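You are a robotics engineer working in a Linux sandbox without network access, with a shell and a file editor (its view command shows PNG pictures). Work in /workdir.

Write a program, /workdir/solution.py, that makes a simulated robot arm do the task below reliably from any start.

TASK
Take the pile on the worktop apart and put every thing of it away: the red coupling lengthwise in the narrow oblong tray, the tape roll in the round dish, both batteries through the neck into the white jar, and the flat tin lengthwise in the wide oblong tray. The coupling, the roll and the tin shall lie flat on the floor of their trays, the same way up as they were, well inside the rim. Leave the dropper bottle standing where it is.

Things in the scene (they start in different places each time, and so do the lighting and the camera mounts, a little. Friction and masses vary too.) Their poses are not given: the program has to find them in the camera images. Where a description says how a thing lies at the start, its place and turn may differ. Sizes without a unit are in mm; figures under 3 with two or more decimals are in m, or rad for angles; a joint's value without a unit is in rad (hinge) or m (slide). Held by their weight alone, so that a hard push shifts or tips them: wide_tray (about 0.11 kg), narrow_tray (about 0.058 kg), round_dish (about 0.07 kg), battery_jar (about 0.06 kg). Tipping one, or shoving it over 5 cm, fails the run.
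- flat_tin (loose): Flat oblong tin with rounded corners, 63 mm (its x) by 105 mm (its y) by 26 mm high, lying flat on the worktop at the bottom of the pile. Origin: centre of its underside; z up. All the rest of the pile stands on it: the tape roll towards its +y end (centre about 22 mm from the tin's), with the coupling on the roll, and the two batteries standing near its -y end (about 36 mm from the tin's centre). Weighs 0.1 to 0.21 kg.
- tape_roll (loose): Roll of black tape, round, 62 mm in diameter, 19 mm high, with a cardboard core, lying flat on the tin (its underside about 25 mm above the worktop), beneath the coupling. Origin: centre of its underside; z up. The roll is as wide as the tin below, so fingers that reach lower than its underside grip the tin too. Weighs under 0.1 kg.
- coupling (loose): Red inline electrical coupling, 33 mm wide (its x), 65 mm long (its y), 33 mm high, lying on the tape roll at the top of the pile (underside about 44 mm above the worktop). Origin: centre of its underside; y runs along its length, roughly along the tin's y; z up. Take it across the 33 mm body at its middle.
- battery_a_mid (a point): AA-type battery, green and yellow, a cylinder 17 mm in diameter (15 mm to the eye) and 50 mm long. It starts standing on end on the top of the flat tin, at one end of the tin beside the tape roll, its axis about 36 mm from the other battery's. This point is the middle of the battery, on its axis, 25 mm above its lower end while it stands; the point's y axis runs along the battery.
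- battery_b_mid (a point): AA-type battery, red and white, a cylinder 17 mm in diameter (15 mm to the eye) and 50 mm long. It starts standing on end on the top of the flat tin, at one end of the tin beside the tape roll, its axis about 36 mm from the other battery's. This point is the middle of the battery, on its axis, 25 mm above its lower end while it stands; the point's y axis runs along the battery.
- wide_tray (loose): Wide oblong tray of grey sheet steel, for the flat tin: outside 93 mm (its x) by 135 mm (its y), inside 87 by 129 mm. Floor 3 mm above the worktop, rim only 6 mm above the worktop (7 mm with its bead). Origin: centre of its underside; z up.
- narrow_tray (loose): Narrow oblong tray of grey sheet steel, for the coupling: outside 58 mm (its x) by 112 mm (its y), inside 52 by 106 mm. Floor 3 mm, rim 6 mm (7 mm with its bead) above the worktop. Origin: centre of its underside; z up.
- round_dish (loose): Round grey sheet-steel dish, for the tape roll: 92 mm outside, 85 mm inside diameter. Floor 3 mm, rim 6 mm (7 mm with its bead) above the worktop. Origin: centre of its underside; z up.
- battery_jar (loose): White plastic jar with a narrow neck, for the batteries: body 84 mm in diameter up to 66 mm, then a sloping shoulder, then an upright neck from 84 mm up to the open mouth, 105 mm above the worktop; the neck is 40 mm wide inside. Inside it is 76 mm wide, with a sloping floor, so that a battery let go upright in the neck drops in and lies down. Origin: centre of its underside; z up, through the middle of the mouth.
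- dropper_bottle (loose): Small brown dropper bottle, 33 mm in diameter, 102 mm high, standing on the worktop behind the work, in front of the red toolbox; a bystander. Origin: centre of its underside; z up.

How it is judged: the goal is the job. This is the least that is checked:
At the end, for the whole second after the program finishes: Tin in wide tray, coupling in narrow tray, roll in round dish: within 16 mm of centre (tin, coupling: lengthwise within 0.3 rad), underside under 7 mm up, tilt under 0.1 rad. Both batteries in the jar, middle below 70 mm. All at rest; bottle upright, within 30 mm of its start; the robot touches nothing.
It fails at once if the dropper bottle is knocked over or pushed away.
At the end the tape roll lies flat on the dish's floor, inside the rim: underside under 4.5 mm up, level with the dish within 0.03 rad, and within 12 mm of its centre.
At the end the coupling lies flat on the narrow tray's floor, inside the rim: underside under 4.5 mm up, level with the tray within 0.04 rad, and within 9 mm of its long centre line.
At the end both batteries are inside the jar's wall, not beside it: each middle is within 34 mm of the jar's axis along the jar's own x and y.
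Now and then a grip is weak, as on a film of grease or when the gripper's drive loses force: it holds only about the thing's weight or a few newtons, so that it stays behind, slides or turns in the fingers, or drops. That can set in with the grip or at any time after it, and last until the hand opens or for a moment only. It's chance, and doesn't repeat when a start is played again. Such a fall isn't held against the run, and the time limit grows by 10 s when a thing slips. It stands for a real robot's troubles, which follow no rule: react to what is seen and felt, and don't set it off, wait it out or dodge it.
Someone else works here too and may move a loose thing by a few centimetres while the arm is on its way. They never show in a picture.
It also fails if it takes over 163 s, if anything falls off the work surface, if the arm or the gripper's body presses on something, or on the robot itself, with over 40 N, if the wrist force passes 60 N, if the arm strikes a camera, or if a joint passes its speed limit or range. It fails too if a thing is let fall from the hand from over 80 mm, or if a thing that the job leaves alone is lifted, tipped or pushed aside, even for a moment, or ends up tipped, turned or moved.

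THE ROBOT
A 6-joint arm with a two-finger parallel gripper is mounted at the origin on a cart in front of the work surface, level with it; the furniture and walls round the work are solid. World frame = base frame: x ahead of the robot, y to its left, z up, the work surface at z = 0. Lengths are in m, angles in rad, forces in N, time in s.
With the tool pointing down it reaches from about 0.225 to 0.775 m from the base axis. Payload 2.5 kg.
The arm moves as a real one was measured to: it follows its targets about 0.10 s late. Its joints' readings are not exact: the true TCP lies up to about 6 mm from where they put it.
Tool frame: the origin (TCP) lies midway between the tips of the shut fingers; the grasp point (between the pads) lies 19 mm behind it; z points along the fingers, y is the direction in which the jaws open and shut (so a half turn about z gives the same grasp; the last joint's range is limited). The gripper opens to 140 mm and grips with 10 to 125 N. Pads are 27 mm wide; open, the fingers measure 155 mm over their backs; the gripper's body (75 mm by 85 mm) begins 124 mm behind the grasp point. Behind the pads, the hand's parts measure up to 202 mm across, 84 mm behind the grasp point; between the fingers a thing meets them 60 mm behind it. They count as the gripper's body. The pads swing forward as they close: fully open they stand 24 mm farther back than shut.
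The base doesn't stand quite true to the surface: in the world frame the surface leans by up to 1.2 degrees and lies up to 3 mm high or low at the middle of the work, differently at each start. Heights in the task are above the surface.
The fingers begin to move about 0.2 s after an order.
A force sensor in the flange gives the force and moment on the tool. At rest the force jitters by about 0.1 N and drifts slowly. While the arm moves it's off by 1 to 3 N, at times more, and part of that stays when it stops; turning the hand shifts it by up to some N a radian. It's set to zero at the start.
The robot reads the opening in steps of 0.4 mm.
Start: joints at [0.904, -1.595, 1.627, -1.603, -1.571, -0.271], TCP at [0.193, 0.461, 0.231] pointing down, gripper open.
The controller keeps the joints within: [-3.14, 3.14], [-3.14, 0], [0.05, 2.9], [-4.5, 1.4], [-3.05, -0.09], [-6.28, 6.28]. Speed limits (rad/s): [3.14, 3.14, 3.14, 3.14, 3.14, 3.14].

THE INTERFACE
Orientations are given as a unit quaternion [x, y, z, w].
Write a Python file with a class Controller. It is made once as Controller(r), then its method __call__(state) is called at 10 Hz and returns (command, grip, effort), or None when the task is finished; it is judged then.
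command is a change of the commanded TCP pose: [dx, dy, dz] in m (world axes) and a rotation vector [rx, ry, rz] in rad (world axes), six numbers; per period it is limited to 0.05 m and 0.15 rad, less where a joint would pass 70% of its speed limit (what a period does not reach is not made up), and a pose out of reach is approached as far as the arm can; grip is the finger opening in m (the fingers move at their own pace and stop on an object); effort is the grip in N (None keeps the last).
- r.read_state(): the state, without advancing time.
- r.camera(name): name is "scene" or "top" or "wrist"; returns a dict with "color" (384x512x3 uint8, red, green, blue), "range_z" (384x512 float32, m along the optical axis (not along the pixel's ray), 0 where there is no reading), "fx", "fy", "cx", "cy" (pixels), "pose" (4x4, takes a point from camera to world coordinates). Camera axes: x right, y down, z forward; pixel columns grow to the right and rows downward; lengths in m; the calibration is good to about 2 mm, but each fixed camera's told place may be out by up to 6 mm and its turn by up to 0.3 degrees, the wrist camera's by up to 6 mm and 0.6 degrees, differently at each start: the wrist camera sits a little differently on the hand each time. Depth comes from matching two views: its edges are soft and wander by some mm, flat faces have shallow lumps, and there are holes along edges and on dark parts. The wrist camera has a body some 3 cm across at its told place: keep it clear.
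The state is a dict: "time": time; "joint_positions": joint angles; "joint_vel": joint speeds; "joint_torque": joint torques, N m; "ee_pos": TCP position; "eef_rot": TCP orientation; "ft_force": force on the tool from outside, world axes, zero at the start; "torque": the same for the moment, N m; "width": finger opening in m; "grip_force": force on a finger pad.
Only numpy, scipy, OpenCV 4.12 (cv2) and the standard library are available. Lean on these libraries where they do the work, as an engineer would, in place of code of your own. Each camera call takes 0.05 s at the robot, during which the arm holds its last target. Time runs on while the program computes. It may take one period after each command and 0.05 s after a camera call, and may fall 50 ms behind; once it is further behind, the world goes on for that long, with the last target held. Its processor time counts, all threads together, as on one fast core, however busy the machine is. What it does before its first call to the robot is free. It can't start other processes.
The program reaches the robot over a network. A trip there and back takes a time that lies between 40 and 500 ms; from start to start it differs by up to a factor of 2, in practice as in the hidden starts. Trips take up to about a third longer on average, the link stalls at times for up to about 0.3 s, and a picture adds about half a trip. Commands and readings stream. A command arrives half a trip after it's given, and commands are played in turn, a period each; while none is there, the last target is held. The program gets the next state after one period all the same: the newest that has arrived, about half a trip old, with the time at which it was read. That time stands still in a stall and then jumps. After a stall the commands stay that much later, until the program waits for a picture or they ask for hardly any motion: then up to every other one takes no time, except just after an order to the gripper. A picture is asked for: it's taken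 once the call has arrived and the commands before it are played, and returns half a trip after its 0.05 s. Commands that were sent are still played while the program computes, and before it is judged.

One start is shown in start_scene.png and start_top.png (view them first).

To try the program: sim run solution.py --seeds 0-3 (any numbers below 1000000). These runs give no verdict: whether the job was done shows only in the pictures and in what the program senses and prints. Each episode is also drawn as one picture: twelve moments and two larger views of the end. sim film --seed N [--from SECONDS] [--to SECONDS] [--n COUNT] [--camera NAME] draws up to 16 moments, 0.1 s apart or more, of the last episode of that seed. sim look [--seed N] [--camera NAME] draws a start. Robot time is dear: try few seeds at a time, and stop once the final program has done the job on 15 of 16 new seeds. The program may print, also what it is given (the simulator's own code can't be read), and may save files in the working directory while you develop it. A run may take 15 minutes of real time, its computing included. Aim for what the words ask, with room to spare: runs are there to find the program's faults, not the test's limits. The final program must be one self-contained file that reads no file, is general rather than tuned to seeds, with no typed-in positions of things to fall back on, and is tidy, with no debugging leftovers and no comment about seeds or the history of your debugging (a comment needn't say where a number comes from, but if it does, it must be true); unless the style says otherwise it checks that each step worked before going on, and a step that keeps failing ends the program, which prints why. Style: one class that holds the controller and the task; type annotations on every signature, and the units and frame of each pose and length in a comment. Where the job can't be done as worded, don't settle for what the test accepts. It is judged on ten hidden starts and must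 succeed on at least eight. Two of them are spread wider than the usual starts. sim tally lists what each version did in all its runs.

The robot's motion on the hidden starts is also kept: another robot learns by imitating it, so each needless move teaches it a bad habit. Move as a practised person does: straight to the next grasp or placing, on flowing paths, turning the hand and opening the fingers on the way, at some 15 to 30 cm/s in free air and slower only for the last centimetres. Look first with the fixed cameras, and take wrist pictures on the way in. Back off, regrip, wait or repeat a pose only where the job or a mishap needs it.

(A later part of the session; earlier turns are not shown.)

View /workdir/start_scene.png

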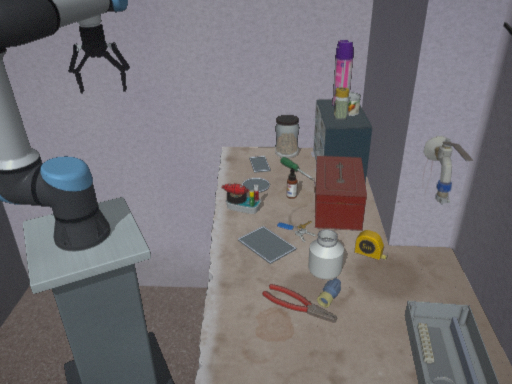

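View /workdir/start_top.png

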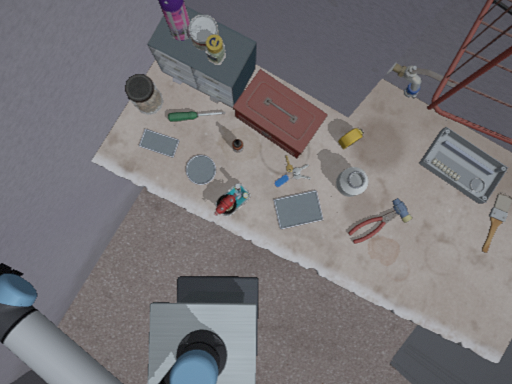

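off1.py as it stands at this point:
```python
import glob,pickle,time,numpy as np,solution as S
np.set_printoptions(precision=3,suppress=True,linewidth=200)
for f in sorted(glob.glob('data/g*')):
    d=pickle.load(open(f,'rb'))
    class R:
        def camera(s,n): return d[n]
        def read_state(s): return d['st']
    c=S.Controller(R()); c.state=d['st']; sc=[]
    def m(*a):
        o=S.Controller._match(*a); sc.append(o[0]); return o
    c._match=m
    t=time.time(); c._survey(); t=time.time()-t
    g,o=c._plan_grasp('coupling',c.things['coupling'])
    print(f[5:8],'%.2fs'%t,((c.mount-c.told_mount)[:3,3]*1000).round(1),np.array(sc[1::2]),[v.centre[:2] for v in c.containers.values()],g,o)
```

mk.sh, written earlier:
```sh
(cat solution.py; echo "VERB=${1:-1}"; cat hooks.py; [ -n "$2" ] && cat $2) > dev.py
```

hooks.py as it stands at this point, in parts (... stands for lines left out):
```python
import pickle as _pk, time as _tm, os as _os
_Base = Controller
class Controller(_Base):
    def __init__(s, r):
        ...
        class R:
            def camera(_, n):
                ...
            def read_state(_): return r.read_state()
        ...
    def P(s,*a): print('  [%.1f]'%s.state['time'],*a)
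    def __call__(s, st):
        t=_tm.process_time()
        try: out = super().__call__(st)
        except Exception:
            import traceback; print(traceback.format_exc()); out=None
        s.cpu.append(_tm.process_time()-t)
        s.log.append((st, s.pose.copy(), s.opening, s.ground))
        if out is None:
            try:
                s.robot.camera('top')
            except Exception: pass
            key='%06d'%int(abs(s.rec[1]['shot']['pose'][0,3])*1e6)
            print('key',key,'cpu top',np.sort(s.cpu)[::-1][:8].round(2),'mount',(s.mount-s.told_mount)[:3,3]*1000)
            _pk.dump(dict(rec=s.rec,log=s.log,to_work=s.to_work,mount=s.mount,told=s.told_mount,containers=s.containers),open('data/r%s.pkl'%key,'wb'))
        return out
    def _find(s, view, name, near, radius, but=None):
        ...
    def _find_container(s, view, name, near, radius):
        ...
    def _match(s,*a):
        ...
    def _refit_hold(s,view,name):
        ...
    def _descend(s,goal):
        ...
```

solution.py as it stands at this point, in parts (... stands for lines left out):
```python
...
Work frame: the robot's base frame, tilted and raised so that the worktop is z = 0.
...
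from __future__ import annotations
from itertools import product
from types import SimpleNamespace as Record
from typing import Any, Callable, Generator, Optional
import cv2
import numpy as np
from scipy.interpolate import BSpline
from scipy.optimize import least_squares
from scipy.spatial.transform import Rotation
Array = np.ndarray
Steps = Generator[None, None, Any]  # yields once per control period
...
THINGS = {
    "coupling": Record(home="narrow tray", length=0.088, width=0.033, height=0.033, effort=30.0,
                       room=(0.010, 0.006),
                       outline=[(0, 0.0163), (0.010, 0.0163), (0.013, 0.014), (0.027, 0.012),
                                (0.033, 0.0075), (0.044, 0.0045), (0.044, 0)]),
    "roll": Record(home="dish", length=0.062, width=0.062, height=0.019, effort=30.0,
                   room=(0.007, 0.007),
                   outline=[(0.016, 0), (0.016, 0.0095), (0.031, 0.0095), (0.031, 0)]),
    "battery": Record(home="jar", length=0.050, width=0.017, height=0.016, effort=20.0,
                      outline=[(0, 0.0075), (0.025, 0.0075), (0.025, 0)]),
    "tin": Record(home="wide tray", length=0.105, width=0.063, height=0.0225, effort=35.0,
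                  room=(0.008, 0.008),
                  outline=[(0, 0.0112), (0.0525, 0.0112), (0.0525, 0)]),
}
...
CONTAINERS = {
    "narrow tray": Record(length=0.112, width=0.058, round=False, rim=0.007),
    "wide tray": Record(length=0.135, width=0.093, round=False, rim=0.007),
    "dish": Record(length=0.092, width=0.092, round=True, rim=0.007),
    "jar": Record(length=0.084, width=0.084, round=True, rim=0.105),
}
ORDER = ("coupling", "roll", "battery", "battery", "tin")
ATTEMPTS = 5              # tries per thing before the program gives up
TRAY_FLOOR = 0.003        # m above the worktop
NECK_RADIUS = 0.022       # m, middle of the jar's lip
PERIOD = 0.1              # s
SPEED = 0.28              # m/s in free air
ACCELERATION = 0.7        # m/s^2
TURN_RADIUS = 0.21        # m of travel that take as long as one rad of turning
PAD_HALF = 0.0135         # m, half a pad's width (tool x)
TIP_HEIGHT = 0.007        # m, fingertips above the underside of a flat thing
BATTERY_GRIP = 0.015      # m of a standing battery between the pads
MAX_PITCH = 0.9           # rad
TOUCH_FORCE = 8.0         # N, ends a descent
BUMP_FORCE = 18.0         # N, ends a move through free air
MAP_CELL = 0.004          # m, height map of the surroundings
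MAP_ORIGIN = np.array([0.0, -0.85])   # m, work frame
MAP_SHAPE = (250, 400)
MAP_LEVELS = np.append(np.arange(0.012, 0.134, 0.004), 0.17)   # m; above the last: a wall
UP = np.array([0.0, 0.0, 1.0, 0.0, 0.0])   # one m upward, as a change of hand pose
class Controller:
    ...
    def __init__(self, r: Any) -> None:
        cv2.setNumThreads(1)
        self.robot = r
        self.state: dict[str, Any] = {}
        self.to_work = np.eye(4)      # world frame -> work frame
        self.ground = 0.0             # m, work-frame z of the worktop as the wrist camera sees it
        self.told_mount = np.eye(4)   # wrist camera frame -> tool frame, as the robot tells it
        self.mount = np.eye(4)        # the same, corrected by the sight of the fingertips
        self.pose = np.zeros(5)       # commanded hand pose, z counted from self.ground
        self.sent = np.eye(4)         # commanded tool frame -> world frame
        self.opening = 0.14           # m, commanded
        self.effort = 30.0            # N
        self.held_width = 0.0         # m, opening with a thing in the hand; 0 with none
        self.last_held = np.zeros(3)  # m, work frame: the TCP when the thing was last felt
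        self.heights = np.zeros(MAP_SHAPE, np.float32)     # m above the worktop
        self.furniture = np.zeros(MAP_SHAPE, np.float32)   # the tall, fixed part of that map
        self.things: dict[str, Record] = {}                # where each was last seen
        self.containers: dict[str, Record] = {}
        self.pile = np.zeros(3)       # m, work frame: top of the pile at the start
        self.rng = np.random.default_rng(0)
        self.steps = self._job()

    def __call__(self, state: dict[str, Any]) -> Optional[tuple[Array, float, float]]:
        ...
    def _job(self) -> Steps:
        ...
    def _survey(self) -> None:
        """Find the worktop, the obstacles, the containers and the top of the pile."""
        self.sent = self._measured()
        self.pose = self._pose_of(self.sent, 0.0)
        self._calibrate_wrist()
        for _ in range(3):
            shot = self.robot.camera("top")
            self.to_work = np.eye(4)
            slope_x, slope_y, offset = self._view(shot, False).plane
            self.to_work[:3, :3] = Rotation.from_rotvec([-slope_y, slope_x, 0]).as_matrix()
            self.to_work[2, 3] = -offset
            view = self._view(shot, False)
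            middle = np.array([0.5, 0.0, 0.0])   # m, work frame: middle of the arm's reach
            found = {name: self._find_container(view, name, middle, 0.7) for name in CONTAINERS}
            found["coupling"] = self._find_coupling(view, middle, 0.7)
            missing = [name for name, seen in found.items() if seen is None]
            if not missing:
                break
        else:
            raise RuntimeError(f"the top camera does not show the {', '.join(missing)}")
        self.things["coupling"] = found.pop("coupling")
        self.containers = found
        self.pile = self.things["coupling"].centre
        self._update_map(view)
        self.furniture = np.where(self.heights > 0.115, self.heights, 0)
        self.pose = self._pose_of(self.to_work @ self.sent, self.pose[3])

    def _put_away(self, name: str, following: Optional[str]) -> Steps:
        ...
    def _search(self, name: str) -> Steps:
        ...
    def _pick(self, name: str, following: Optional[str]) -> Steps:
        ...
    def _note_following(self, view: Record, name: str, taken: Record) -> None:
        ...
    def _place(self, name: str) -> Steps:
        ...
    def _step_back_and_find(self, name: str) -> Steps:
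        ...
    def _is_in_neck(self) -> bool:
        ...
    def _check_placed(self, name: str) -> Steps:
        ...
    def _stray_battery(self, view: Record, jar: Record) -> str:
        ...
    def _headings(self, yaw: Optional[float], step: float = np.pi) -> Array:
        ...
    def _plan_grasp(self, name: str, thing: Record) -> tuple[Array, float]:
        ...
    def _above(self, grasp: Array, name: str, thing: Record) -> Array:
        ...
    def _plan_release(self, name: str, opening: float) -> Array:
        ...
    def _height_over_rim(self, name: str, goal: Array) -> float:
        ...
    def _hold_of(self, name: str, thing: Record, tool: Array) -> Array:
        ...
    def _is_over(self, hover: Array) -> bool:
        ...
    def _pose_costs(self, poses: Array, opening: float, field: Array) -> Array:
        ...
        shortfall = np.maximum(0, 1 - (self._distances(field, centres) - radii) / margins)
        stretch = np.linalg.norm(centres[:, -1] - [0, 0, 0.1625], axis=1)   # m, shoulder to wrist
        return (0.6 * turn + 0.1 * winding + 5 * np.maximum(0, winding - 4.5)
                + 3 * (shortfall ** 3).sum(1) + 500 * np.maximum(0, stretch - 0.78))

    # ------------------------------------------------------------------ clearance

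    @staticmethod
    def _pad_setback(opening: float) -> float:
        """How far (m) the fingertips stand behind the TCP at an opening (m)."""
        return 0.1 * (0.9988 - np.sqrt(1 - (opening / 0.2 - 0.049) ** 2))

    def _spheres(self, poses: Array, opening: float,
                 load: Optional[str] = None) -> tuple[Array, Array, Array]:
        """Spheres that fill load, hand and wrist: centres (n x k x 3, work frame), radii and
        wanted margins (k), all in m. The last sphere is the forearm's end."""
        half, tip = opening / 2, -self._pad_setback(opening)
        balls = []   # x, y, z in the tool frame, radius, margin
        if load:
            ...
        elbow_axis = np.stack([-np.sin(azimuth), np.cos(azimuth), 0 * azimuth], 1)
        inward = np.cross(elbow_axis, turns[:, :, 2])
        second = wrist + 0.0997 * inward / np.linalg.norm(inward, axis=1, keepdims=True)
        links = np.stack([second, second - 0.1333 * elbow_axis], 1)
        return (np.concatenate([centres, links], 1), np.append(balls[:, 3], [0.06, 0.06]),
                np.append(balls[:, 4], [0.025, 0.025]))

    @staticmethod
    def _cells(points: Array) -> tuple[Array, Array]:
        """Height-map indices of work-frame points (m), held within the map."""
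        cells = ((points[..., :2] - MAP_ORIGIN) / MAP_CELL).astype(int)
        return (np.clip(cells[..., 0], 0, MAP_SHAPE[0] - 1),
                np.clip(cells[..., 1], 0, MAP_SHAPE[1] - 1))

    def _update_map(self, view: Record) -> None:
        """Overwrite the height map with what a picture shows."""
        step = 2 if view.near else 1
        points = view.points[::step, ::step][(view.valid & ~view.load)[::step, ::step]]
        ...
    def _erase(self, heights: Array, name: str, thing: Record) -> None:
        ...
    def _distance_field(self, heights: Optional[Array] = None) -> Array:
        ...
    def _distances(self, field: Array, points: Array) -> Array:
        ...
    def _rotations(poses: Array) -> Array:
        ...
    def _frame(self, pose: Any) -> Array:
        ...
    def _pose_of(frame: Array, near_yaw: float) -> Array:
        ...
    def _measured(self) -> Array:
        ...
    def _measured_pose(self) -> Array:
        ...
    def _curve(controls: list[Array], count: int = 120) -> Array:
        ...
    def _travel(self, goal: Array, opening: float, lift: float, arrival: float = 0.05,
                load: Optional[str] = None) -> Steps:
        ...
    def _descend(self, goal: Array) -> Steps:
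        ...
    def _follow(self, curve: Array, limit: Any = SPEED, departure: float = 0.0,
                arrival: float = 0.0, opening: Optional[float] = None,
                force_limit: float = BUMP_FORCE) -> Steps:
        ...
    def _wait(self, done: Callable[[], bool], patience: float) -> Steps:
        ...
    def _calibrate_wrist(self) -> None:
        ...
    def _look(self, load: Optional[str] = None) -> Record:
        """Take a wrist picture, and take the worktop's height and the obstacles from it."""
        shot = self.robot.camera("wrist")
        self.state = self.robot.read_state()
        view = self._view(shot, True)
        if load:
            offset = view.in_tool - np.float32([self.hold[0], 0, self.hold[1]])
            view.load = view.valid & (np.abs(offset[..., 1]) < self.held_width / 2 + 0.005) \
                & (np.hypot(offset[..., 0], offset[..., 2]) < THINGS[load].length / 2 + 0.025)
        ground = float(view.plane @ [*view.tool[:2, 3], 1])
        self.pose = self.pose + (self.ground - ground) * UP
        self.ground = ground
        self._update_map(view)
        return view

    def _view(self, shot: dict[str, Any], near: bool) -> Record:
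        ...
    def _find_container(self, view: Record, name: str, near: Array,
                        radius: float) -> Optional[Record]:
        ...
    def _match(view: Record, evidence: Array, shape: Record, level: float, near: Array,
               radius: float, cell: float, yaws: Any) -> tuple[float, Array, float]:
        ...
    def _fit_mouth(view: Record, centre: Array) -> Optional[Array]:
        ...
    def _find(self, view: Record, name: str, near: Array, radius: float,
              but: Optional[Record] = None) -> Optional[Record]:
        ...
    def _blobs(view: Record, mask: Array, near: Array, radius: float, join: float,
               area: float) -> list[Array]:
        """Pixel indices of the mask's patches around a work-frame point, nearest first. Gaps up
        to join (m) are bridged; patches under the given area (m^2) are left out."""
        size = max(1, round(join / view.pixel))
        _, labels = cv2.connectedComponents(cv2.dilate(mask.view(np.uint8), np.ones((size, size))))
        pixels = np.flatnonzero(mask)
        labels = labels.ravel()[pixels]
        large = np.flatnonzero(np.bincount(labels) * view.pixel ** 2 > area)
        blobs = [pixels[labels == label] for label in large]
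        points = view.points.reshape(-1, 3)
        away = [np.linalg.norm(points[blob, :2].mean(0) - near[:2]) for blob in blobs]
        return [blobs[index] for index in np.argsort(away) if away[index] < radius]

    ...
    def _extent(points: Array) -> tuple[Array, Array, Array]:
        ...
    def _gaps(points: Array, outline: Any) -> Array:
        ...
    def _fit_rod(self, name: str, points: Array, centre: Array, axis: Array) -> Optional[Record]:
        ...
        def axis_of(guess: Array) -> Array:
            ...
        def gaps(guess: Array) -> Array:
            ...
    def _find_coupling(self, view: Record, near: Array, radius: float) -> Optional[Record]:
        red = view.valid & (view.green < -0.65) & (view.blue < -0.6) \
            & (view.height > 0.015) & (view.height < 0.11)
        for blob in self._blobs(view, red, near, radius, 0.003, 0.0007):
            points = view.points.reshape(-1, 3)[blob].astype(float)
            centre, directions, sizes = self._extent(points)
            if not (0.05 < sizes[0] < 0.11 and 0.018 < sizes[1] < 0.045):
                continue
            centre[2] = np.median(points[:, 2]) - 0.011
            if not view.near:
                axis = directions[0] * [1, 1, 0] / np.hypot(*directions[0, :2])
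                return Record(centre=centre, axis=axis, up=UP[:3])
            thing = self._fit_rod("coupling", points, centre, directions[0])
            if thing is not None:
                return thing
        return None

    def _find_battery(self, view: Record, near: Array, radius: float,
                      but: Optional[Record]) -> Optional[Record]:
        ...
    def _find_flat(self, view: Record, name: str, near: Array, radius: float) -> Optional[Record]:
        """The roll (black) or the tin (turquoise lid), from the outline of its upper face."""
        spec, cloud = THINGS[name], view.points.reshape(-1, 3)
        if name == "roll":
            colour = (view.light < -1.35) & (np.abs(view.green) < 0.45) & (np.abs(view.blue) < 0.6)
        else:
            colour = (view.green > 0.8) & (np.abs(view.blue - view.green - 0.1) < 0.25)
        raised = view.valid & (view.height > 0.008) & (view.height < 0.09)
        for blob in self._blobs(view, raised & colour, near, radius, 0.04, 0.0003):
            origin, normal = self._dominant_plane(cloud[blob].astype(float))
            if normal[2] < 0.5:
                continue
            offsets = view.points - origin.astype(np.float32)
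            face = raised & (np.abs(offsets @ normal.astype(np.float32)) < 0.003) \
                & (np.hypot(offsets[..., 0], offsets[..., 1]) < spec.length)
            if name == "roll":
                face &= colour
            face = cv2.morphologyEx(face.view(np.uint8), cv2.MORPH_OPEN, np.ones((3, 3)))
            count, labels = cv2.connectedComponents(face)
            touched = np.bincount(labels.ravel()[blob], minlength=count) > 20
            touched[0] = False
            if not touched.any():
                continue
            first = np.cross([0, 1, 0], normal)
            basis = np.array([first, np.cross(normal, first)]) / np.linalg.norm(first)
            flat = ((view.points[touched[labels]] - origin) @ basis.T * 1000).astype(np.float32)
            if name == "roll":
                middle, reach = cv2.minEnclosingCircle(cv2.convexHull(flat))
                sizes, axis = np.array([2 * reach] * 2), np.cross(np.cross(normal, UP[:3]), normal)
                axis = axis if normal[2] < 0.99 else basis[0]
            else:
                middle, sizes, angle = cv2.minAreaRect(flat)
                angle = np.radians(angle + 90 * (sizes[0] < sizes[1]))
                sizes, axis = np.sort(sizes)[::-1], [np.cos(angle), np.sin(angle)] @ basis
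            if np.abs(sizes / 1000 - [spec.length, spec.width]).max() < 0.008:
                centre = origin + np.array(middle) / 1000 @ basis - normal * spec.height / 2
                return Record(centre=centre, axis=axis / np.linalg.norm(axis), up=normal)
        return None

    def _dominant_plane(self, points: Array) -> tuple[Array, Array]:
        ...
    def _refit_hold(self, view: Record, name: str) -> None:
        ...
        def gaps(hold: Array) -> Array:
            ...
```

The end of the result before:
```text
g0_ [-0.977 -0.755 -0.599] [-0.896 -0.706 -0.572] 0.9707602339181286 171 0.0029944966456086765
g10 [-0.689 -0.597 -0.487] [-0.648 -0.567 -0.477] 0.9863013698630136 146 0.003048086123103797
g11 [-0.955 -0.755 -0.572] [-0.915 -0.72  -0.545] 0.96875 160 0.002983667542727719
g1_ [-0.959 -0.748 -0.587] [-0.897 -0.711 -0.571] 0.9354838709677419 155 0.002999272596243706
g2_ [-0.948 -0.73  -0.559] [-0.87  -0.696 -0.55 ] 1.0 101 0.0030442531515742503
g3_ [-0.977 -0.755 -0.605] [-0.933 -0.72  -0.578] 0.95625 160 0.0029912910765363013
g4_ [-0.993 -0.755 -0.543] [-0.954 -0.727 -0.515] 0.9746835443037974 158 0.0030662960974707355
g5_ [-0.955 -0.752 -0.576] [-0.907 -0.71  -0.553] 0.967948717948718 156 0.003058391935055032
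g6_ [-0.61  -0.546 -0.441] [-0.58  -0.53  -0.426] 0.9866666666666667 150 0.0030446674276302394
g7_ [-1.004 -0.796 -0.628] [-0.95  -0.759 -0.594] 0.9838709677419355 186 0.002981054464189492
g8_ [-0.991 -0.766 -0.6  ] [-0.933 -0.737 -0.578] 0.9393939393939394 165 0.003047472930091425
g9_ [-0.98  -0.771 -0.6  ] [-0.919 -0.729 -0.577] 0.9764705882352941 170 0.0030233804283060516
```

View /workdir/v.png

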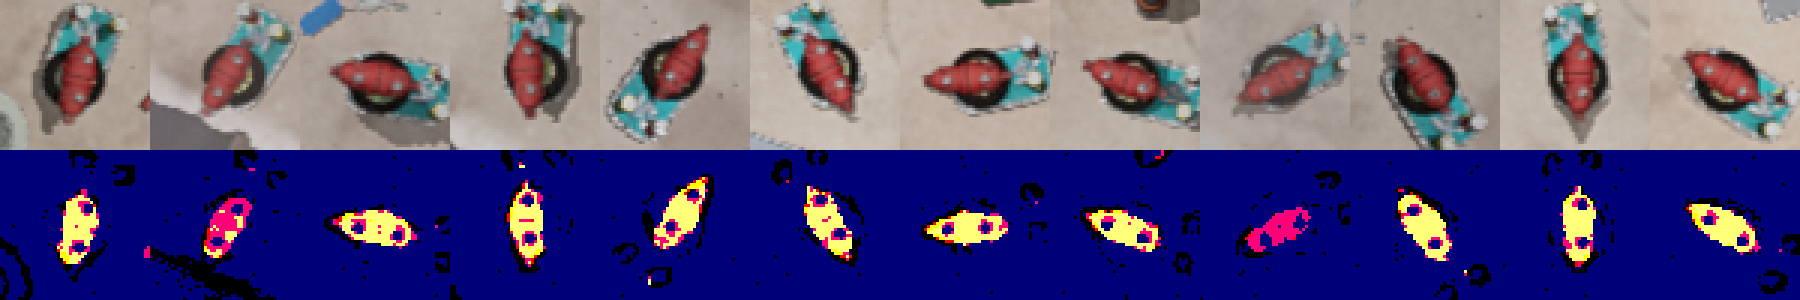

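```bash
cd /workdir; python3 - <<'E'
s=open('solution.py').read()
def rep(a,b):
    global s
    assert s.count(a)==1,a
    s=s.replace(a,b)
rep("(view.green < -0.65) & (view.blue < -0.6)","(view.green < -0.33) & (view.blue < -0.3)")
rep("(view.light < -1.35)","(view.light < -1.05)")
rep("(view.green > 0.8)","(view.green > 0.5)")
rep("""        self._update_map(view)
        self.furniture = np.where(self.heights > 0.115, self.heights, 0)
""","")
rep("""            middle = np.array([0.5""","""            self._update_map(view)
            self.furniture = np.where(self.heights > 0.115, self.heights, 0)
            middle = np.array([0.5""")
rep("""    @staticmethod
    def _blobs(view: Record, mask: Array, near: Array, radius: float, join: float,
               area: float) -> list[Array]:
        \"\"\"Pixel indices of the mask's patches around a work-frame point, nearest first. Gaps up
        to join (m) are bridged; patches under the given area (m^2) are left out.\"\"\"
""","""    def _blobs(self, view: Record, mask: Array, near: Array, radius: float, join: float,
               area: float) -> list[Array]:
        \"\"\"Pixel indices of the mask's patches around a work-frame point, nearest first. Gaps up
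        to join (m) are bridged; furniture and patches under the given area (m^2) are left out.\"\"\"
        points, pixels = view.points.reshape(-1, 3), np.flatnonzero(mask)
        pixels = pixels[cv2.dilate(self.furniture, np.ones((7, 7)))[self._cells(points[pixels])] == 0]
        mask = np.zeros(mask.shape, np.uint8)
        mask.flat[pixels] = 1
""")
rep("cv2.dilate(mask.view(np.uint8), np.ones((size, size))))\n        pixels = np.flatnonzero(mask)\n","cv2.dilate(mask, np.ones((size, size))))\n")
rep("""        points = view.points.reshape(-1, 3)
        away""","        away")
rep("        self.last_held = np.zeros(3)","        self.hold = np.zeros(3)       # of the thing in the hand\n        self.last_held = np.zeros(3)")
open('solution.py','w').write(s)
E
python3 off1.py && sh mk.sh 1 && sim run dev.py --seeds 2
```

```text
g0_ 0.06s [1.9 4.5 1. ] [0.843 0.847 0.827 0.679] [array([ 0.469, -0.055]), array([0.604, 0.139]), array([ 0.63, -0.07]), array([ 0.364, -0.242])] [ 0.415 -0.334  0.047 -0.178  0.   ] 0.057
g10 0.06s [ 3.1  4.5 -3.2] [0.629 0.581 0.654 0.62 ] [array([ 0.444, -0.322]), array([ 0.537, -0.099]), array([ 0.442, -0.483]), array([0.599, 0.025])] [0.554 0.192 0.049 2.563 0.   ] 0.057
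g11 0.06s [ 4.4 -1.9 -2.7] [0.793 0.772 0.781 0.586] [array([ 0.558, -0.097]), array([ 0.444, -0.077]), array([ 0.326, -0.4  ]), array([0.596, 0.22 ])] [ 0.452 -0.285  0.046  1.46   0.   ] 0.057
g1_ 0.05s [ 3.  -0.8  1.3] [0.626 0.609 0.618 0.648] [array([ 0.428, -0.179]), array([ 0.55 , -0.424]), array([ 0.604, -0.079]), array([ 0.488, -0.03 ])] [0.584 0.143 0.049 0.004 0.   ] 0.047
g2_ 0.06s [-0.2  0.7  2.1] [0.506 0.458 0.468 0.603] [array([0.56 , 0.121]), array([ 0.472, -0.126]), array([ 0.402, -0.33 ]), array([ 0.591, -0.03 ])] [ 0.513 -0.443  0.049 -0.633  0.   ] 0.057
g3_ 0.06s [-1.4  0.7 -5.3] [0.637 0.516 0.62  0.581] [array([ 0.378, -0.31 ]), array([ 0.454, -0.037]), array([0.591, 0.186]), array([ 0.504, -0.415])] [ 0.56  -0.108  0.048  0.498  0.   ] 0.057
g4_ 0.06s [-4.6 -1.1 -2.4] [0.654 0.636 0.63  0.626] [array([ 0.561, -0.084]), array([ 0.449, -0.489]), array([ 0.409, -0.223]), array([ 0.46 , -0.054])] [0.619 0.12  0.048 1.654 0.   ] 0.057
g5_ 0.06s [ 4.2 -0.8 -1.4] [0.653 0.64  0.642 0.65 ] [array([ 0.331, -0.3  ]), array([0.564, 0.044]), array([ 0.503, -0.437]), array([0.585, 0.203])] [ 0.55  -0.108  0.048  1.204  0.   ] 0.057
g6_ 0.06s [ 0.4 -1.2  4. ] [0.6   0.553 0.532 0.598] [array([0.507, 0.044]), array([ 0.535, -0.483]), array([ 0.564, -0.1  ]), array([0.581, 0.184])] [ 0.401 -0.276  0.052  2.083  0.   ] 0.057
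g7_ 0.06s [0.4 1.8 1.4] [0.646 0.658 0.645 0.635] [array([ 0.42 , -0.146]), array([0.585, 0.18 ]), array([ 0.459, -0.521]), array([ 0.499, -0.009])] [ 0.492 -0.369  0.047  0.59   0.   ] 0.057
g8_ 0.06s [-0.6 -2.2  1.4] [0.659 0.669 0.654 0.578] [array([0.559, 0.052]), array([0.619, 0.191]), array([ 0.369, -0.315]), array([ 0.457, -0.411])] [ 0.504 -0.132  0.047  0.028  0.   ] 0.057
g9_ 0.06s [1.5 2.2 0.7] [0.61  0.57  0.549 0.664] [array([0.606, 0.214]), array([ 0.548, -0.439]), array([ 0.412, -0.169]), array([ 0.507, -0.081])] [ 0.433 -0.331  0.047  0.967  0.   ] 0.057
```

```bash
cd /workdir; echo true >> mk.sh; sh mk.sh 1 && sim run dev.py --seeds 2; sim tally
```

```text
seed 2: ran (29.07 s, 0.45 s of it while the program computed)
  peaks (forces smoothed over 0.04 s; joint_speed as a share of its limit): {'wrist_N': 5.42, 'joint_speed': 0.42}; upsets: ['wide_tray was moved 19 mm at 2.8 s']
  printed:
      [0.0] #1 narrow tray (array([ 331.2, -300. ]), 'd', array([-168.8, -300. ]), 'yaw 1.208', 'score 0.65')
      [0.0] #1 wide tray (array([563.8,  43.8]), 'd', array([63.8, 43.8]), 'yaw 1.238', 'score 0.64')
      [0.0] #1 dish (array([ 502.6, -436.2]), 'd', array([   2.6, -436.2]), 'yaw 0.000', 'score 0.64')
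      [0.0] #1 jar (array([586.2, 202.6]), 'd', array([ 86.2, 202.6]), 'yaw 0.000', 'score 0.65')
      [3.6] #2 coupling (array([ 540.3717, -108.3364,   59.9844]), 'd', array([-8.8722, -0.1243,  1.6982]), 'axis', array([-0.3447, -0.9387, -0.0094]), 'tilt 0.009')
      [3.6] descend [ 0.5492 -0.1082  0.1023  1.1919  0.    ] [ 0.5404 -0.1083  0.0499  1.2189  0.    ] open 0.057 ground -0.0023
      [4.5] #2 roll (array([ 540.5074, -111.4876,   34.1134]), 'd', array([ -8.7366,  -3.2755, -24.1728]), 'axis', array([ 1.    ,  0.    , -0.0006]), 'tilt 0.004')
      [6.9] #3 hold [ 0.     -0.0101 -0.    ] [ 0.     -0.0101 -0.    ]
      [6.9] #3 narrow tray (array([ 327. , -295.2]), 'd', array([-4.2,  4.8]), 'yaw 1.208', 'score 0.44')
      [6.9] descend [ 0.3312 -0.3     0.0536  1.2081  0.    ] [ 0.327  -0.2952  0.0101  1.2081  0.    ] open 0.0 ground -0.0008
      [8.2] #4 coupling (array([ 327.6561, -295.2827,   19.2523]), 'd', array([ 0.6561, -0.0827, 19.2523]), 'axis', array([-0.3434, -0.9389, -0.0248]), 'tilt 0.025')
      [8.2] #4 narrow tray (array([ 327. , -296.4]), 'd', array([ 0. , -1.2]), 'yaw 1.238', 'score 0.60')
      [10.1] #5 roll (array([ 540.9004, -110.9152,   33.9948]), 'd', array([ 0.393 ,  0.5724, -0.1186]), 'axis', array([ 1.    ,  0.    , -0.0004]), 'tilt 0.004')
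      [10.1] descend [ 0.5405 -0.1115  0.1004  0.9463  0.    ] [ 0.5409 -0.1109  0.0281  0.9463  0.    ] open 0.086 ground -0.0023
      [11.1] #5 battery (array([ 545.3726, -171.7879,   50.2154]), 'd', array([ -3.8714, -63.5758,  -8.0708]), 'axis', array([0., 0., 1.]), 'tilt 0.000')
      [13.6] #6 hold [ 0.     -0.0058  0.    ] [ 0.     -0.0058  0.    ]
      [13.6] #6 dish (array([ 498.4, -431.4]), 'd', array([-4.2,  4.8]), 'yaw 0.000', 'score 0.53')
      [13.6] descend [ 0.5026 -0.4362  0.0518  0.9463  0.    ] [ 0.4984 -0.4314  0.0074  0.9463  0.    ] open 0.0 ground -0.0017
      [14.8] #7 roll (array([ 498.5779, -431.7601,   11.6674]), 'd', array([ 0.1779, -0.3601, 11.6674]), 'axis', array([ 1.    , -0.    ,  0.0003]), 'tilt 0.006')
      [14.8] #7 dish (array([ 497.2, -433.2]), 'd', array([-1.2, -1.8]), 'yaw 0.000', 'score 0.62')
      [16.6] #8 battery (array([ 544.8907, -172.6822,   50.3023]), 'd', array([-0.4819, -0.8943,  0.087 ]), 'axis', array([0., 0., 1.]), 'tilt 0.000')
      [16.6] descend [ 0.5454 -0.1718  0.0993  0.4227  0.    ] [ 0.5449 -0.1727  0.0604  0.4227  0.    ] open 0.041 ground -0.0022
      [17.4] #8 battery None
      [20.1] #9 hold [ 0.      0.0101 -1.5708] [ 0.      0.0101 -1.5708]
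      [20.1] #9 jar (array([581.5472, 207.8575]), 'd', array([-4.6528,  5.2575]), 'yaw 0.000', 'score 0.54')
      [21.4] #10 hold [ 0.      0.0101 -1.5708] [ 0.      0.0101 -1.5708]
      [21.4] #10 jar (array([581.0861, 206.8154]), 'd', array([-0.4612, -1.0421]), 'yaw 0.000', 'score 0.58')
      [22.7] #11 hold [ 0.      0.0101 -1.5708] [ 0.      0.0101 -1.5708]
      [22.7] #11 jar (array([581.8709, 208.2317]), 'd', array([0.7848, 1.4162]), 'yaw 0.000', 'score 0.56')
      [24.2] #12 hold [ 0.      0.0101 -1.5708] [ 0.      0.0101 -1.5708]
      [24.2] #12 jar (array([580.7274, 207.2326]), 'd', array([-1.1435, -0.9991]), 'yaw 0.000', 'score 0.57')
      [25.9] #13 hold [ 0.      0.0101 -1.5708] [ 0.      0.0101 -1.5708]
      [25.9] #13 jar (array([581.7753, 208.6243]), 'd', array([1.0478, 1.3918]), 'yaw 0.000', 'score 0.56')
    Stopped: the battery cannot be brought into the jar
    key 363465 cpu top [0.15 0.08 0.06 0.05 0.05 0.04 0.04 0.03] mount [ 4.1675 -0.8147 -1.3724]
seed 2 drawn, picture: /workdir/pics/film_14_2.png
1 run
version 1, grab.py: 12 runs, on seeds 0-11; peak wrist force 0 N, highest fall 0 mm, largest shift of a thing to be left alone 0 mm
version 2, fly.py: 1 runs, on seeds 2; peak wrist force 3 N, highest fall 0 mm, largest shift of a thing to be left alone 0 mm
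version 3, dev.py: 1 runs, on seeds 2; peak wrist force 5 N, highest fall 0 mm, largest shift of a thing to be left alone 0 mm
The program as it stands hasn't run.
```

View /workdir/pics/film_14_2.png

```bash
cd /workdir; cat > show.py <<'E'
import sys,pickle,numpy as np,cv2,solution as S
np.set_printoptions(precision=4,suppress=True,linewidth=200)
def load(key): return pickle.load(open('data/r%s.pkl'%key,'rb'))
def view(D,i):
    r=D['rec'][i]; c=S.Controller(None); c.state=r['state']; c.to_work=D['to_work']; c.mount=D['mount']; c.told_mount=D['told']; c.containers=dict(D['containers']); c.held_width=r['held']
    if r['hold'] is not None: c.hold=r['hold']
    return c,c._view(r['shot'],r['cam']=='wrist')
def trace(D,t0,t1):
    for st,p,o,g in D['log']:
        if t0<=st['time']<=t1: print('%.2f'%st['time'],(p*[1e3,1e3,1e3,1,1]).round(2),'o %.0f w %.1f gf %.1f'%(o*1e3,st['width']*1e3,st['grip_force']),st['ft_force'].round(1))
if __name__=='__main__':
    D=load(sys.argv[1]); ims=[]
    if sys.argv[2]=='t': trace(D,float(sys.argv[3]),float(sys.argv[4])); sys.exit()
    for i in map(int,sys.argv[2:]):
        c,v=view(D,i); h=cv2.applyColorMap(np.clip((v.height+.005)/.14*255,0,255).astype('u1'),cv2.COLORMAP_TURBO); h[~v.valid]=0
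        im=np.vstack([D['rec'][i]['shot']['color'][...,::-1],h]); cv2.putText(im,'#%d'%i,(5,20),0,.7,(0,255,255),2); ims.append(im)
    while len(ims)>4 and len(ims)%4: ims.append(ims[0]*0)
    cv2.imwrite('v.png',np.vstack([np.hstack(ims[i:i+4]) for i in range(0,len(ims),4)]))
E
python3 show.py 363465 3 4 6 7 8 9; python3 show.py 363465 t 3 8.6;  python3 show.py 363465 t 19 22
```

View /workdir/v.png

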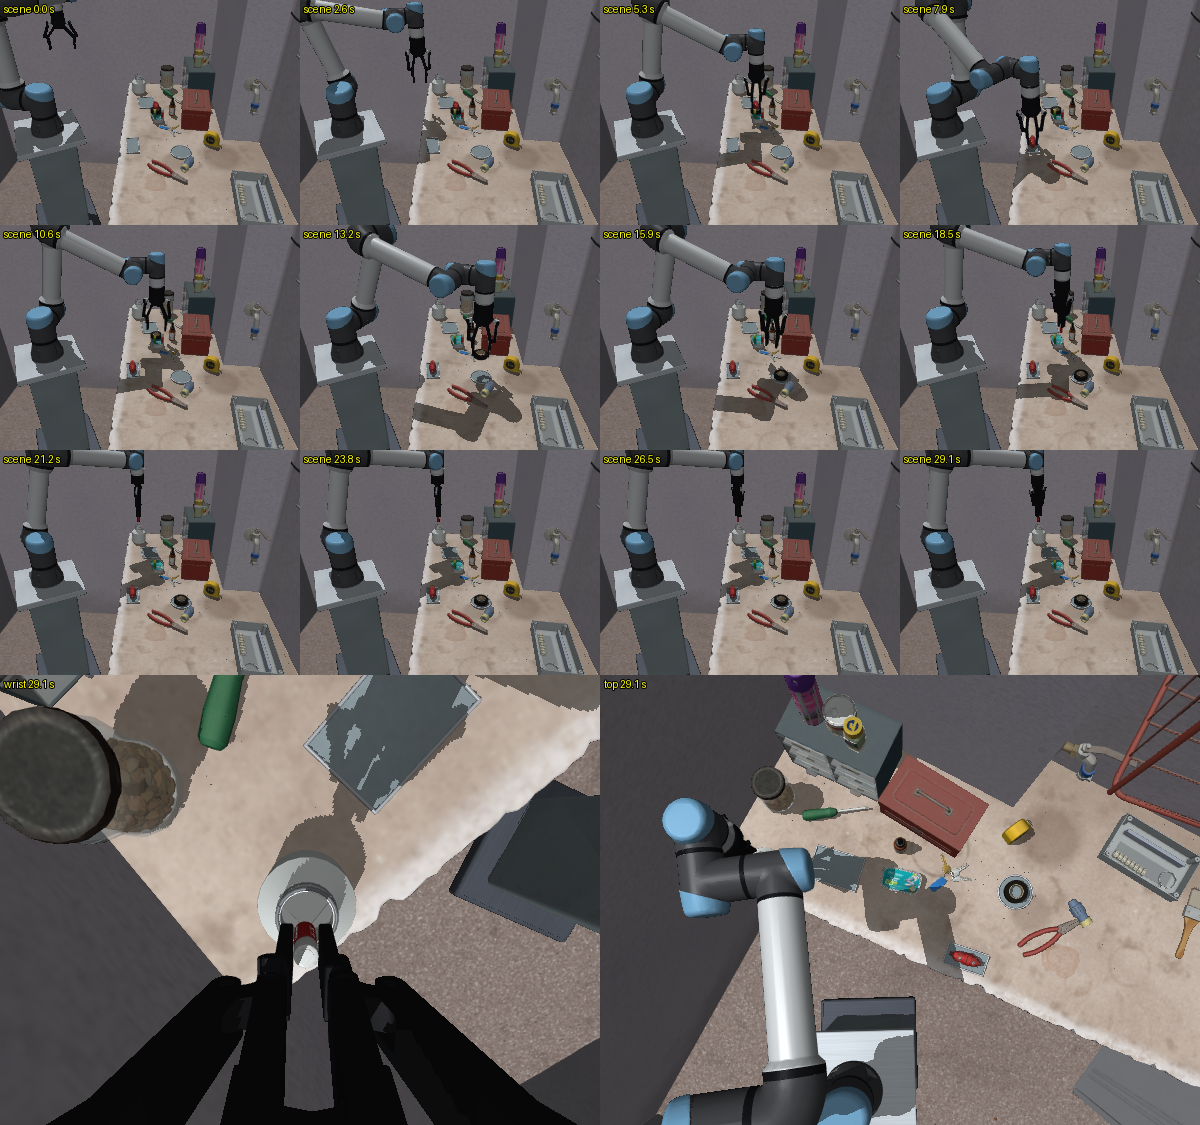

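```text
3.02 [522.2  -82.86 121.34   1.19  -0.  ] o 57 w 57.1 gf 0.0 [-0.1 -0.3  0.1]
3.11 [536.99 -96.93 114.48   1.19  -0.  ] o 57 w 57.1 gf 0.0 [-0.   0.6  0.2]
3.21 [ 546.39 -105.63  107.04    1.19   -0.  ] o 57 w 57.1 gf 0.0 [-0.4 -0.8  0.1]
3.32 [ 549.24 -108.21  100.      1.19    0.  ] o 57 w 57.1 gf 0.0 [ 1.  -1.2  0.4]
3.42 [ 544.8  -108.27   96.79    1.21    0.  ] o 57 w 57.1 gf 0.0 [ 0.7 -0.7  0.4]
3.72 [ 541.63 -108.32   85.49    1.22    0.  ] o 57 w 57.1 gf 0.0 [ 0.3 -0.3  1.2]
3.82 [ 540.65 -108.33   73.66    1.22    0.  ] o 57 w 57.1 gf 0.0 [-0.3  0.3  1.5]
3.92 [ 540.43 -108.34   64.72    1.22    0.  ] o 57 w 57.1 gf 0.0 [-0.2  0.3  1.2]
4.01 [ 540.38 -108.34   58.56    1.22    0.  ] o 57 w 57.1 gf 0.0 [ 0.8  0.4 -0. ]
4.11 [ 540.37 -108.34   54.31    1.22    0.  ] o 57 w 57.1 gf 0.0 [-0.1 -0.2  0.3]
4.21 [ 540.37 -108.34   51.39    1.22    0.  ] o 57 w 57.1 gf 0.0 [-0.3  0.5  0.5]
4.32 [ 540.37 -108.34   49.93    1.22    0.  ] o 57 w 57.1 gf 0.0 [0.3 0.1 0.3]
4.42 [ 540.37 -108.34   49.93    1.22    0.  ] o 0 w 57.1 gf 0.0 [ 0.1 -0.2  0.5]
4.51 [ 540.37 -108.34   49.93    1.22    0.  ] o 0 w 57.1 gf 0.0 [-0.3  0.4  0.6]
4.62 [ 540.37 -108.34   49.93    1.22    0.  ] o 0 w 57.1 gf 0.0 [0.3 0.  0.8]
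4.72 [ 540.37 -108.34   49.93    1.22    0.  ] o 0 w 49.1 gf 0.0 [ 0.3 -0.   0.7]
4.73 [ 540.37 -108.34   49.93    1.22    0.  ] o 0 w 45.0 gf 0.0 [0.3 0.2 0.9]
4.92 [ 540.37 -108.34   53.34    1.22    0.  ] o 0 w 31.8 gf 30.2 [0.5 0.  2.4]
5.02 [ 540.25 -108.36   63.22    1.22    0.  ] o 0 w 31.8 gf 30.2 [0.4 0.3 2.2]
5.12 [ 538.28 -108.78   78.96    1.22    0.  ] o 0 w 31.8 gf 30.2 [ 0.3 -0.1  2.3]
5.22 [ 530.37 -110.48   89.73    1.22    0.  ] o 0 w 31.8 gf 29.9 [-0.2 -0.1 -1.4]
5.31 [ 513.78 -114.09   94.49    1.22    0.  ] o 0 w 31.8 gf 29.9 [-0.1  0.4 -3. ]
5.41 [ 490.28 -120.41   95.2     1.22    0.  ] o 0 w 31.8 gf 29.9 [-0.4  1.  -2.5]
5.52 [ 464.74 -129.81   93.73    1.22    0.  ] o 0 w 31.8 gf 29.9 [-0.1  0.1 -0.5]
5.62 [ 440.5  -142.06   91.51    1.22    0.  ] o 0 w 31.8 gf 29.9 [1.4 0.2 0.1]
5.72 [ 418.01 -157.26   89.16    1.21    0.  ] o 0 w 31.8 gf 29.9 [ 2.2 -0.1  0. ]
5.82 [ 397.49 -175.03   86.79    1.21    0.  ] o 0 w 31.8 gf 29.9 [ 1.1  0.4 -1.4]
5.92 [ 379.21 -195.1    84.43    1.21    0.  ] o 0 w 31.8 gf 29.9 [-0.  -0.8 -0.7]
6.02 [ 363.58 -217.29   82.11    1.21    0.  ] o 0 w 31.8 gf 29.9 [-0.   0.6 -1.3]
6.12 [ 351.   -241.35   79.77    1.21    0.  ] o 0 w 31.8 gf 29.9 [-0.2  0.4 -1.1]
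6.22 [ 341.18 -266.01   76.39    1.21    0.  ] o 0 w 31.8 gf 29.9 [ 0.4  0.4 -1.1]
6.32 [ 334.9  -285.77   70.98    1.21    0.  ] o 0 w 31.8 gf 29.9 [-0.2  0.9 -0.8]
6.42 [ 331.79 -297.48   62.78    1.21    0.  ] o 0 w 31.8 gf 29.9 [-0.2  0.4 -1.3]
6.52 [ 331.2  -300.     55.14    1.21    0.  ] o 0 w 31.8 gf 29.9 [ 0.3 -0.1 -0.9]
6.61 [ 328.58 -297.01   46.98    1.21    0.  ] o 0 w 31.8 gf 29.9 [-0.4 -0.9 -1.9]
7.10 [ 327.31 -295.55   35.11    1.21    0.  ] o 0 w 31.8 gf 29.9 [ 0.2 -0.3  0.5]
7.20 [ 327.06 -295.27   25.68    1.21    0.  ] o 0 w 31.8 gf 29.9 [-0.1 -0.2  0.5]
7.30 [ 327.01 -295.21   19.21    1.21    0.  ] o 0 w 31.8 gf 29.9 [ 0.3 -0.  -0.5]
7.40 [ 327.   -295.2    14.78    1.21    0.  ] o 0 w 31.8 gf 29.9 [-0.2  0.  -1. ]
7.50 [ 327.   -295.2    11.75    1.21    0.  ] o 0 w 31.8 gf 29.9 [ 0.2 -0.1 -1.1]
7.60 [ 327.   -295.2    10.14    1.21    0.  ] o 0 w 31.8 gf 29.9 [ 0.3 -0.2 -0.4]
7.70 [ 327.   -295.2    10.14    1.21    0.  ] o 46 w 31.8 gf 29.9 [ 0.2  0.1 -1.2]
7.80 [ 327.   -295.2    10.14    1.21    0.  ] o 46 w 31.8 gf 29.9 [-0.2  0.  -0.9]
7.90 [ 327.   -295.2    10.14    1.21    0.  ] o 46 w 31.8 gf 29.9 [-0.3 -0.1 -0.9]
8.00 [ 327.   -295.2    10.14    1.21    0.  ] o 46 w 39.7 gf 0.0 [ 0.2 -0.3  0.5]
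8.10 [ 327.   -295.2    13.41    1.21    0.  ] o 46 w 45.7 gf 0.0 [ 0.1 -0.3  0.6]
8.40 [ 327.19 -295.04   23.66    1.21    0.  ] o 46 w 45.7 gf 0.0 [ 0.2 -0.  -0.2]
8.50 [ 330.02 -292.6    38.74    1.2     0.  ] o 46 w 45.7 gf 0.0 [ 0.4 -0.7 -1.1]
8.60 [ 339.63 -284.34   49.8     1.19    0.  ] o 86 w 45.7 gf 0.0 [ 0.3 -0.6 -1.9]
19.22 [576.84 117.55 168.11   0.42   0.  ] o 0 w 15.1 gf 20.6 [-1.3 -2.  -0.4]
19.31 [579.73 143.83 172.97   0.42   0.  ] o 0 w 15.1 gf 20.6 [-0.9 -2.1 -0.4]
19.42 [582.48 168.83 176.31   0.42   0.  ] o 0 w 15.1 gf 20.6 [-1.3 -1.7 -1.5]
19.52 [584.59 187.96 176.39   0.42   0.  ] o 0 w 15.1 gf 20.6 [-1.1 -2.3 -0.6]
19.62 [585.88 199.73 171.98   0.42   0.  ] o 0 w 15.1 gf 20.6 [-1.7 -2.3 -0.7]
19.72 [586.2  202.6  165.06   0.42   0.  ] o 0 w 15.1 gf 20.6 [-1.4 -2.   0.1]
19.81 [586.13 202.68 166.11   0.41   0.  ] o 0 w 15.1 gf 20.6 [-0.9 -0.7  0.2]
20.17 [585.91 202.93 166.11   0.36   0.  ] o 0 w 15.1 gf 20.6 [-1.4 -1.7 -0. ]
20.27 [585.55 203.34 166.11   0.28   0.  ] o 0 w 15.1 gf 20.6 [-1.3 -1.2 -0.3]
20.37 [585.04 203.91 166.11   0.16   0.  ] o 0 w 15.1 gf 20.6 [-1.5 -1.6 -0.4]
20.47 [584.46 204.57 166.11   0.03   0.  ] o 0 w 15.1 gf 20.6 [-1.3 -1.1  0.3]
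20.56 [583.87 205.23 166.11  -0.1    0.  ] o 0 w 15.1 gf 20.6 [-1.3 -1.2 -0. ]
20.67 [583.29 205.89 166.11  -0.23   0.  ] o 0 w 15.1 gf 20.6 [-1.1 -1.1  0.1]
20.77 [582.7  206.55 166.11  -0.36   0.  ] o 0 w 15.1 gf 20.6 [-1.2 -1.1  0. ]
20.87 [582.2  207.12 166.11  -0.48   0.  ] o 0 w 15.1 gf 20.6 [-2.3 -2.6 -0.3]
20.96 [581.84 207.53 166.11  -0.56   0.  ] o 0 w 15.1 gf 20.6 [-1.5 -2.3  0. ]
21.07 [581.62 207.77 166.11  -0.61   0.  ] o 0 w 15.1 gf 20.6 [-2.7 -0.7  0.1]
21.17 [581.55 207.86 166.11  -0.62   0.  ] o 0 w 15.1 gf 20.6 [-3.1 -1.2  0.1]
21.27 [581.54 207.84 166.2   -0.61   0.  ] o 0 w 15.1 gf 20.6 [-3.1 -0.8 -0.4]
21.48 [581.52 207.79 166.2   -0.56   0.  ] o 0 w 15.1 gf 20.6 [-2.9 -1.1 -0.2]
21.59 [581.48 207.71 166.2   -0.48   0.  ] o 0 w 15.1 gf 20.6 [-3.  -1.5 -0.3]
21.69 [581.43 207.6  166.2   -0.36   0.  ] o 0 w 15.1 gf 20.6 [-3.1 -1.3  0.3]
21.79 [581.37 207.47 166.2   -0.23   0.  ] o 0 w 15.1 gf 20.5 [-2.8 -1.6 -0.5]
21.89 [581.32 207.34 166.2   -0.1    0.  ] o 0 w 15.1 gf 20.5 [-1.7 -2.3  0.6]
21.99 [581.26 207.21 166.2    0.03   0.  ] o 0 w 15.1 gf 20.5 [-1.6 -2.  -0.5]
```

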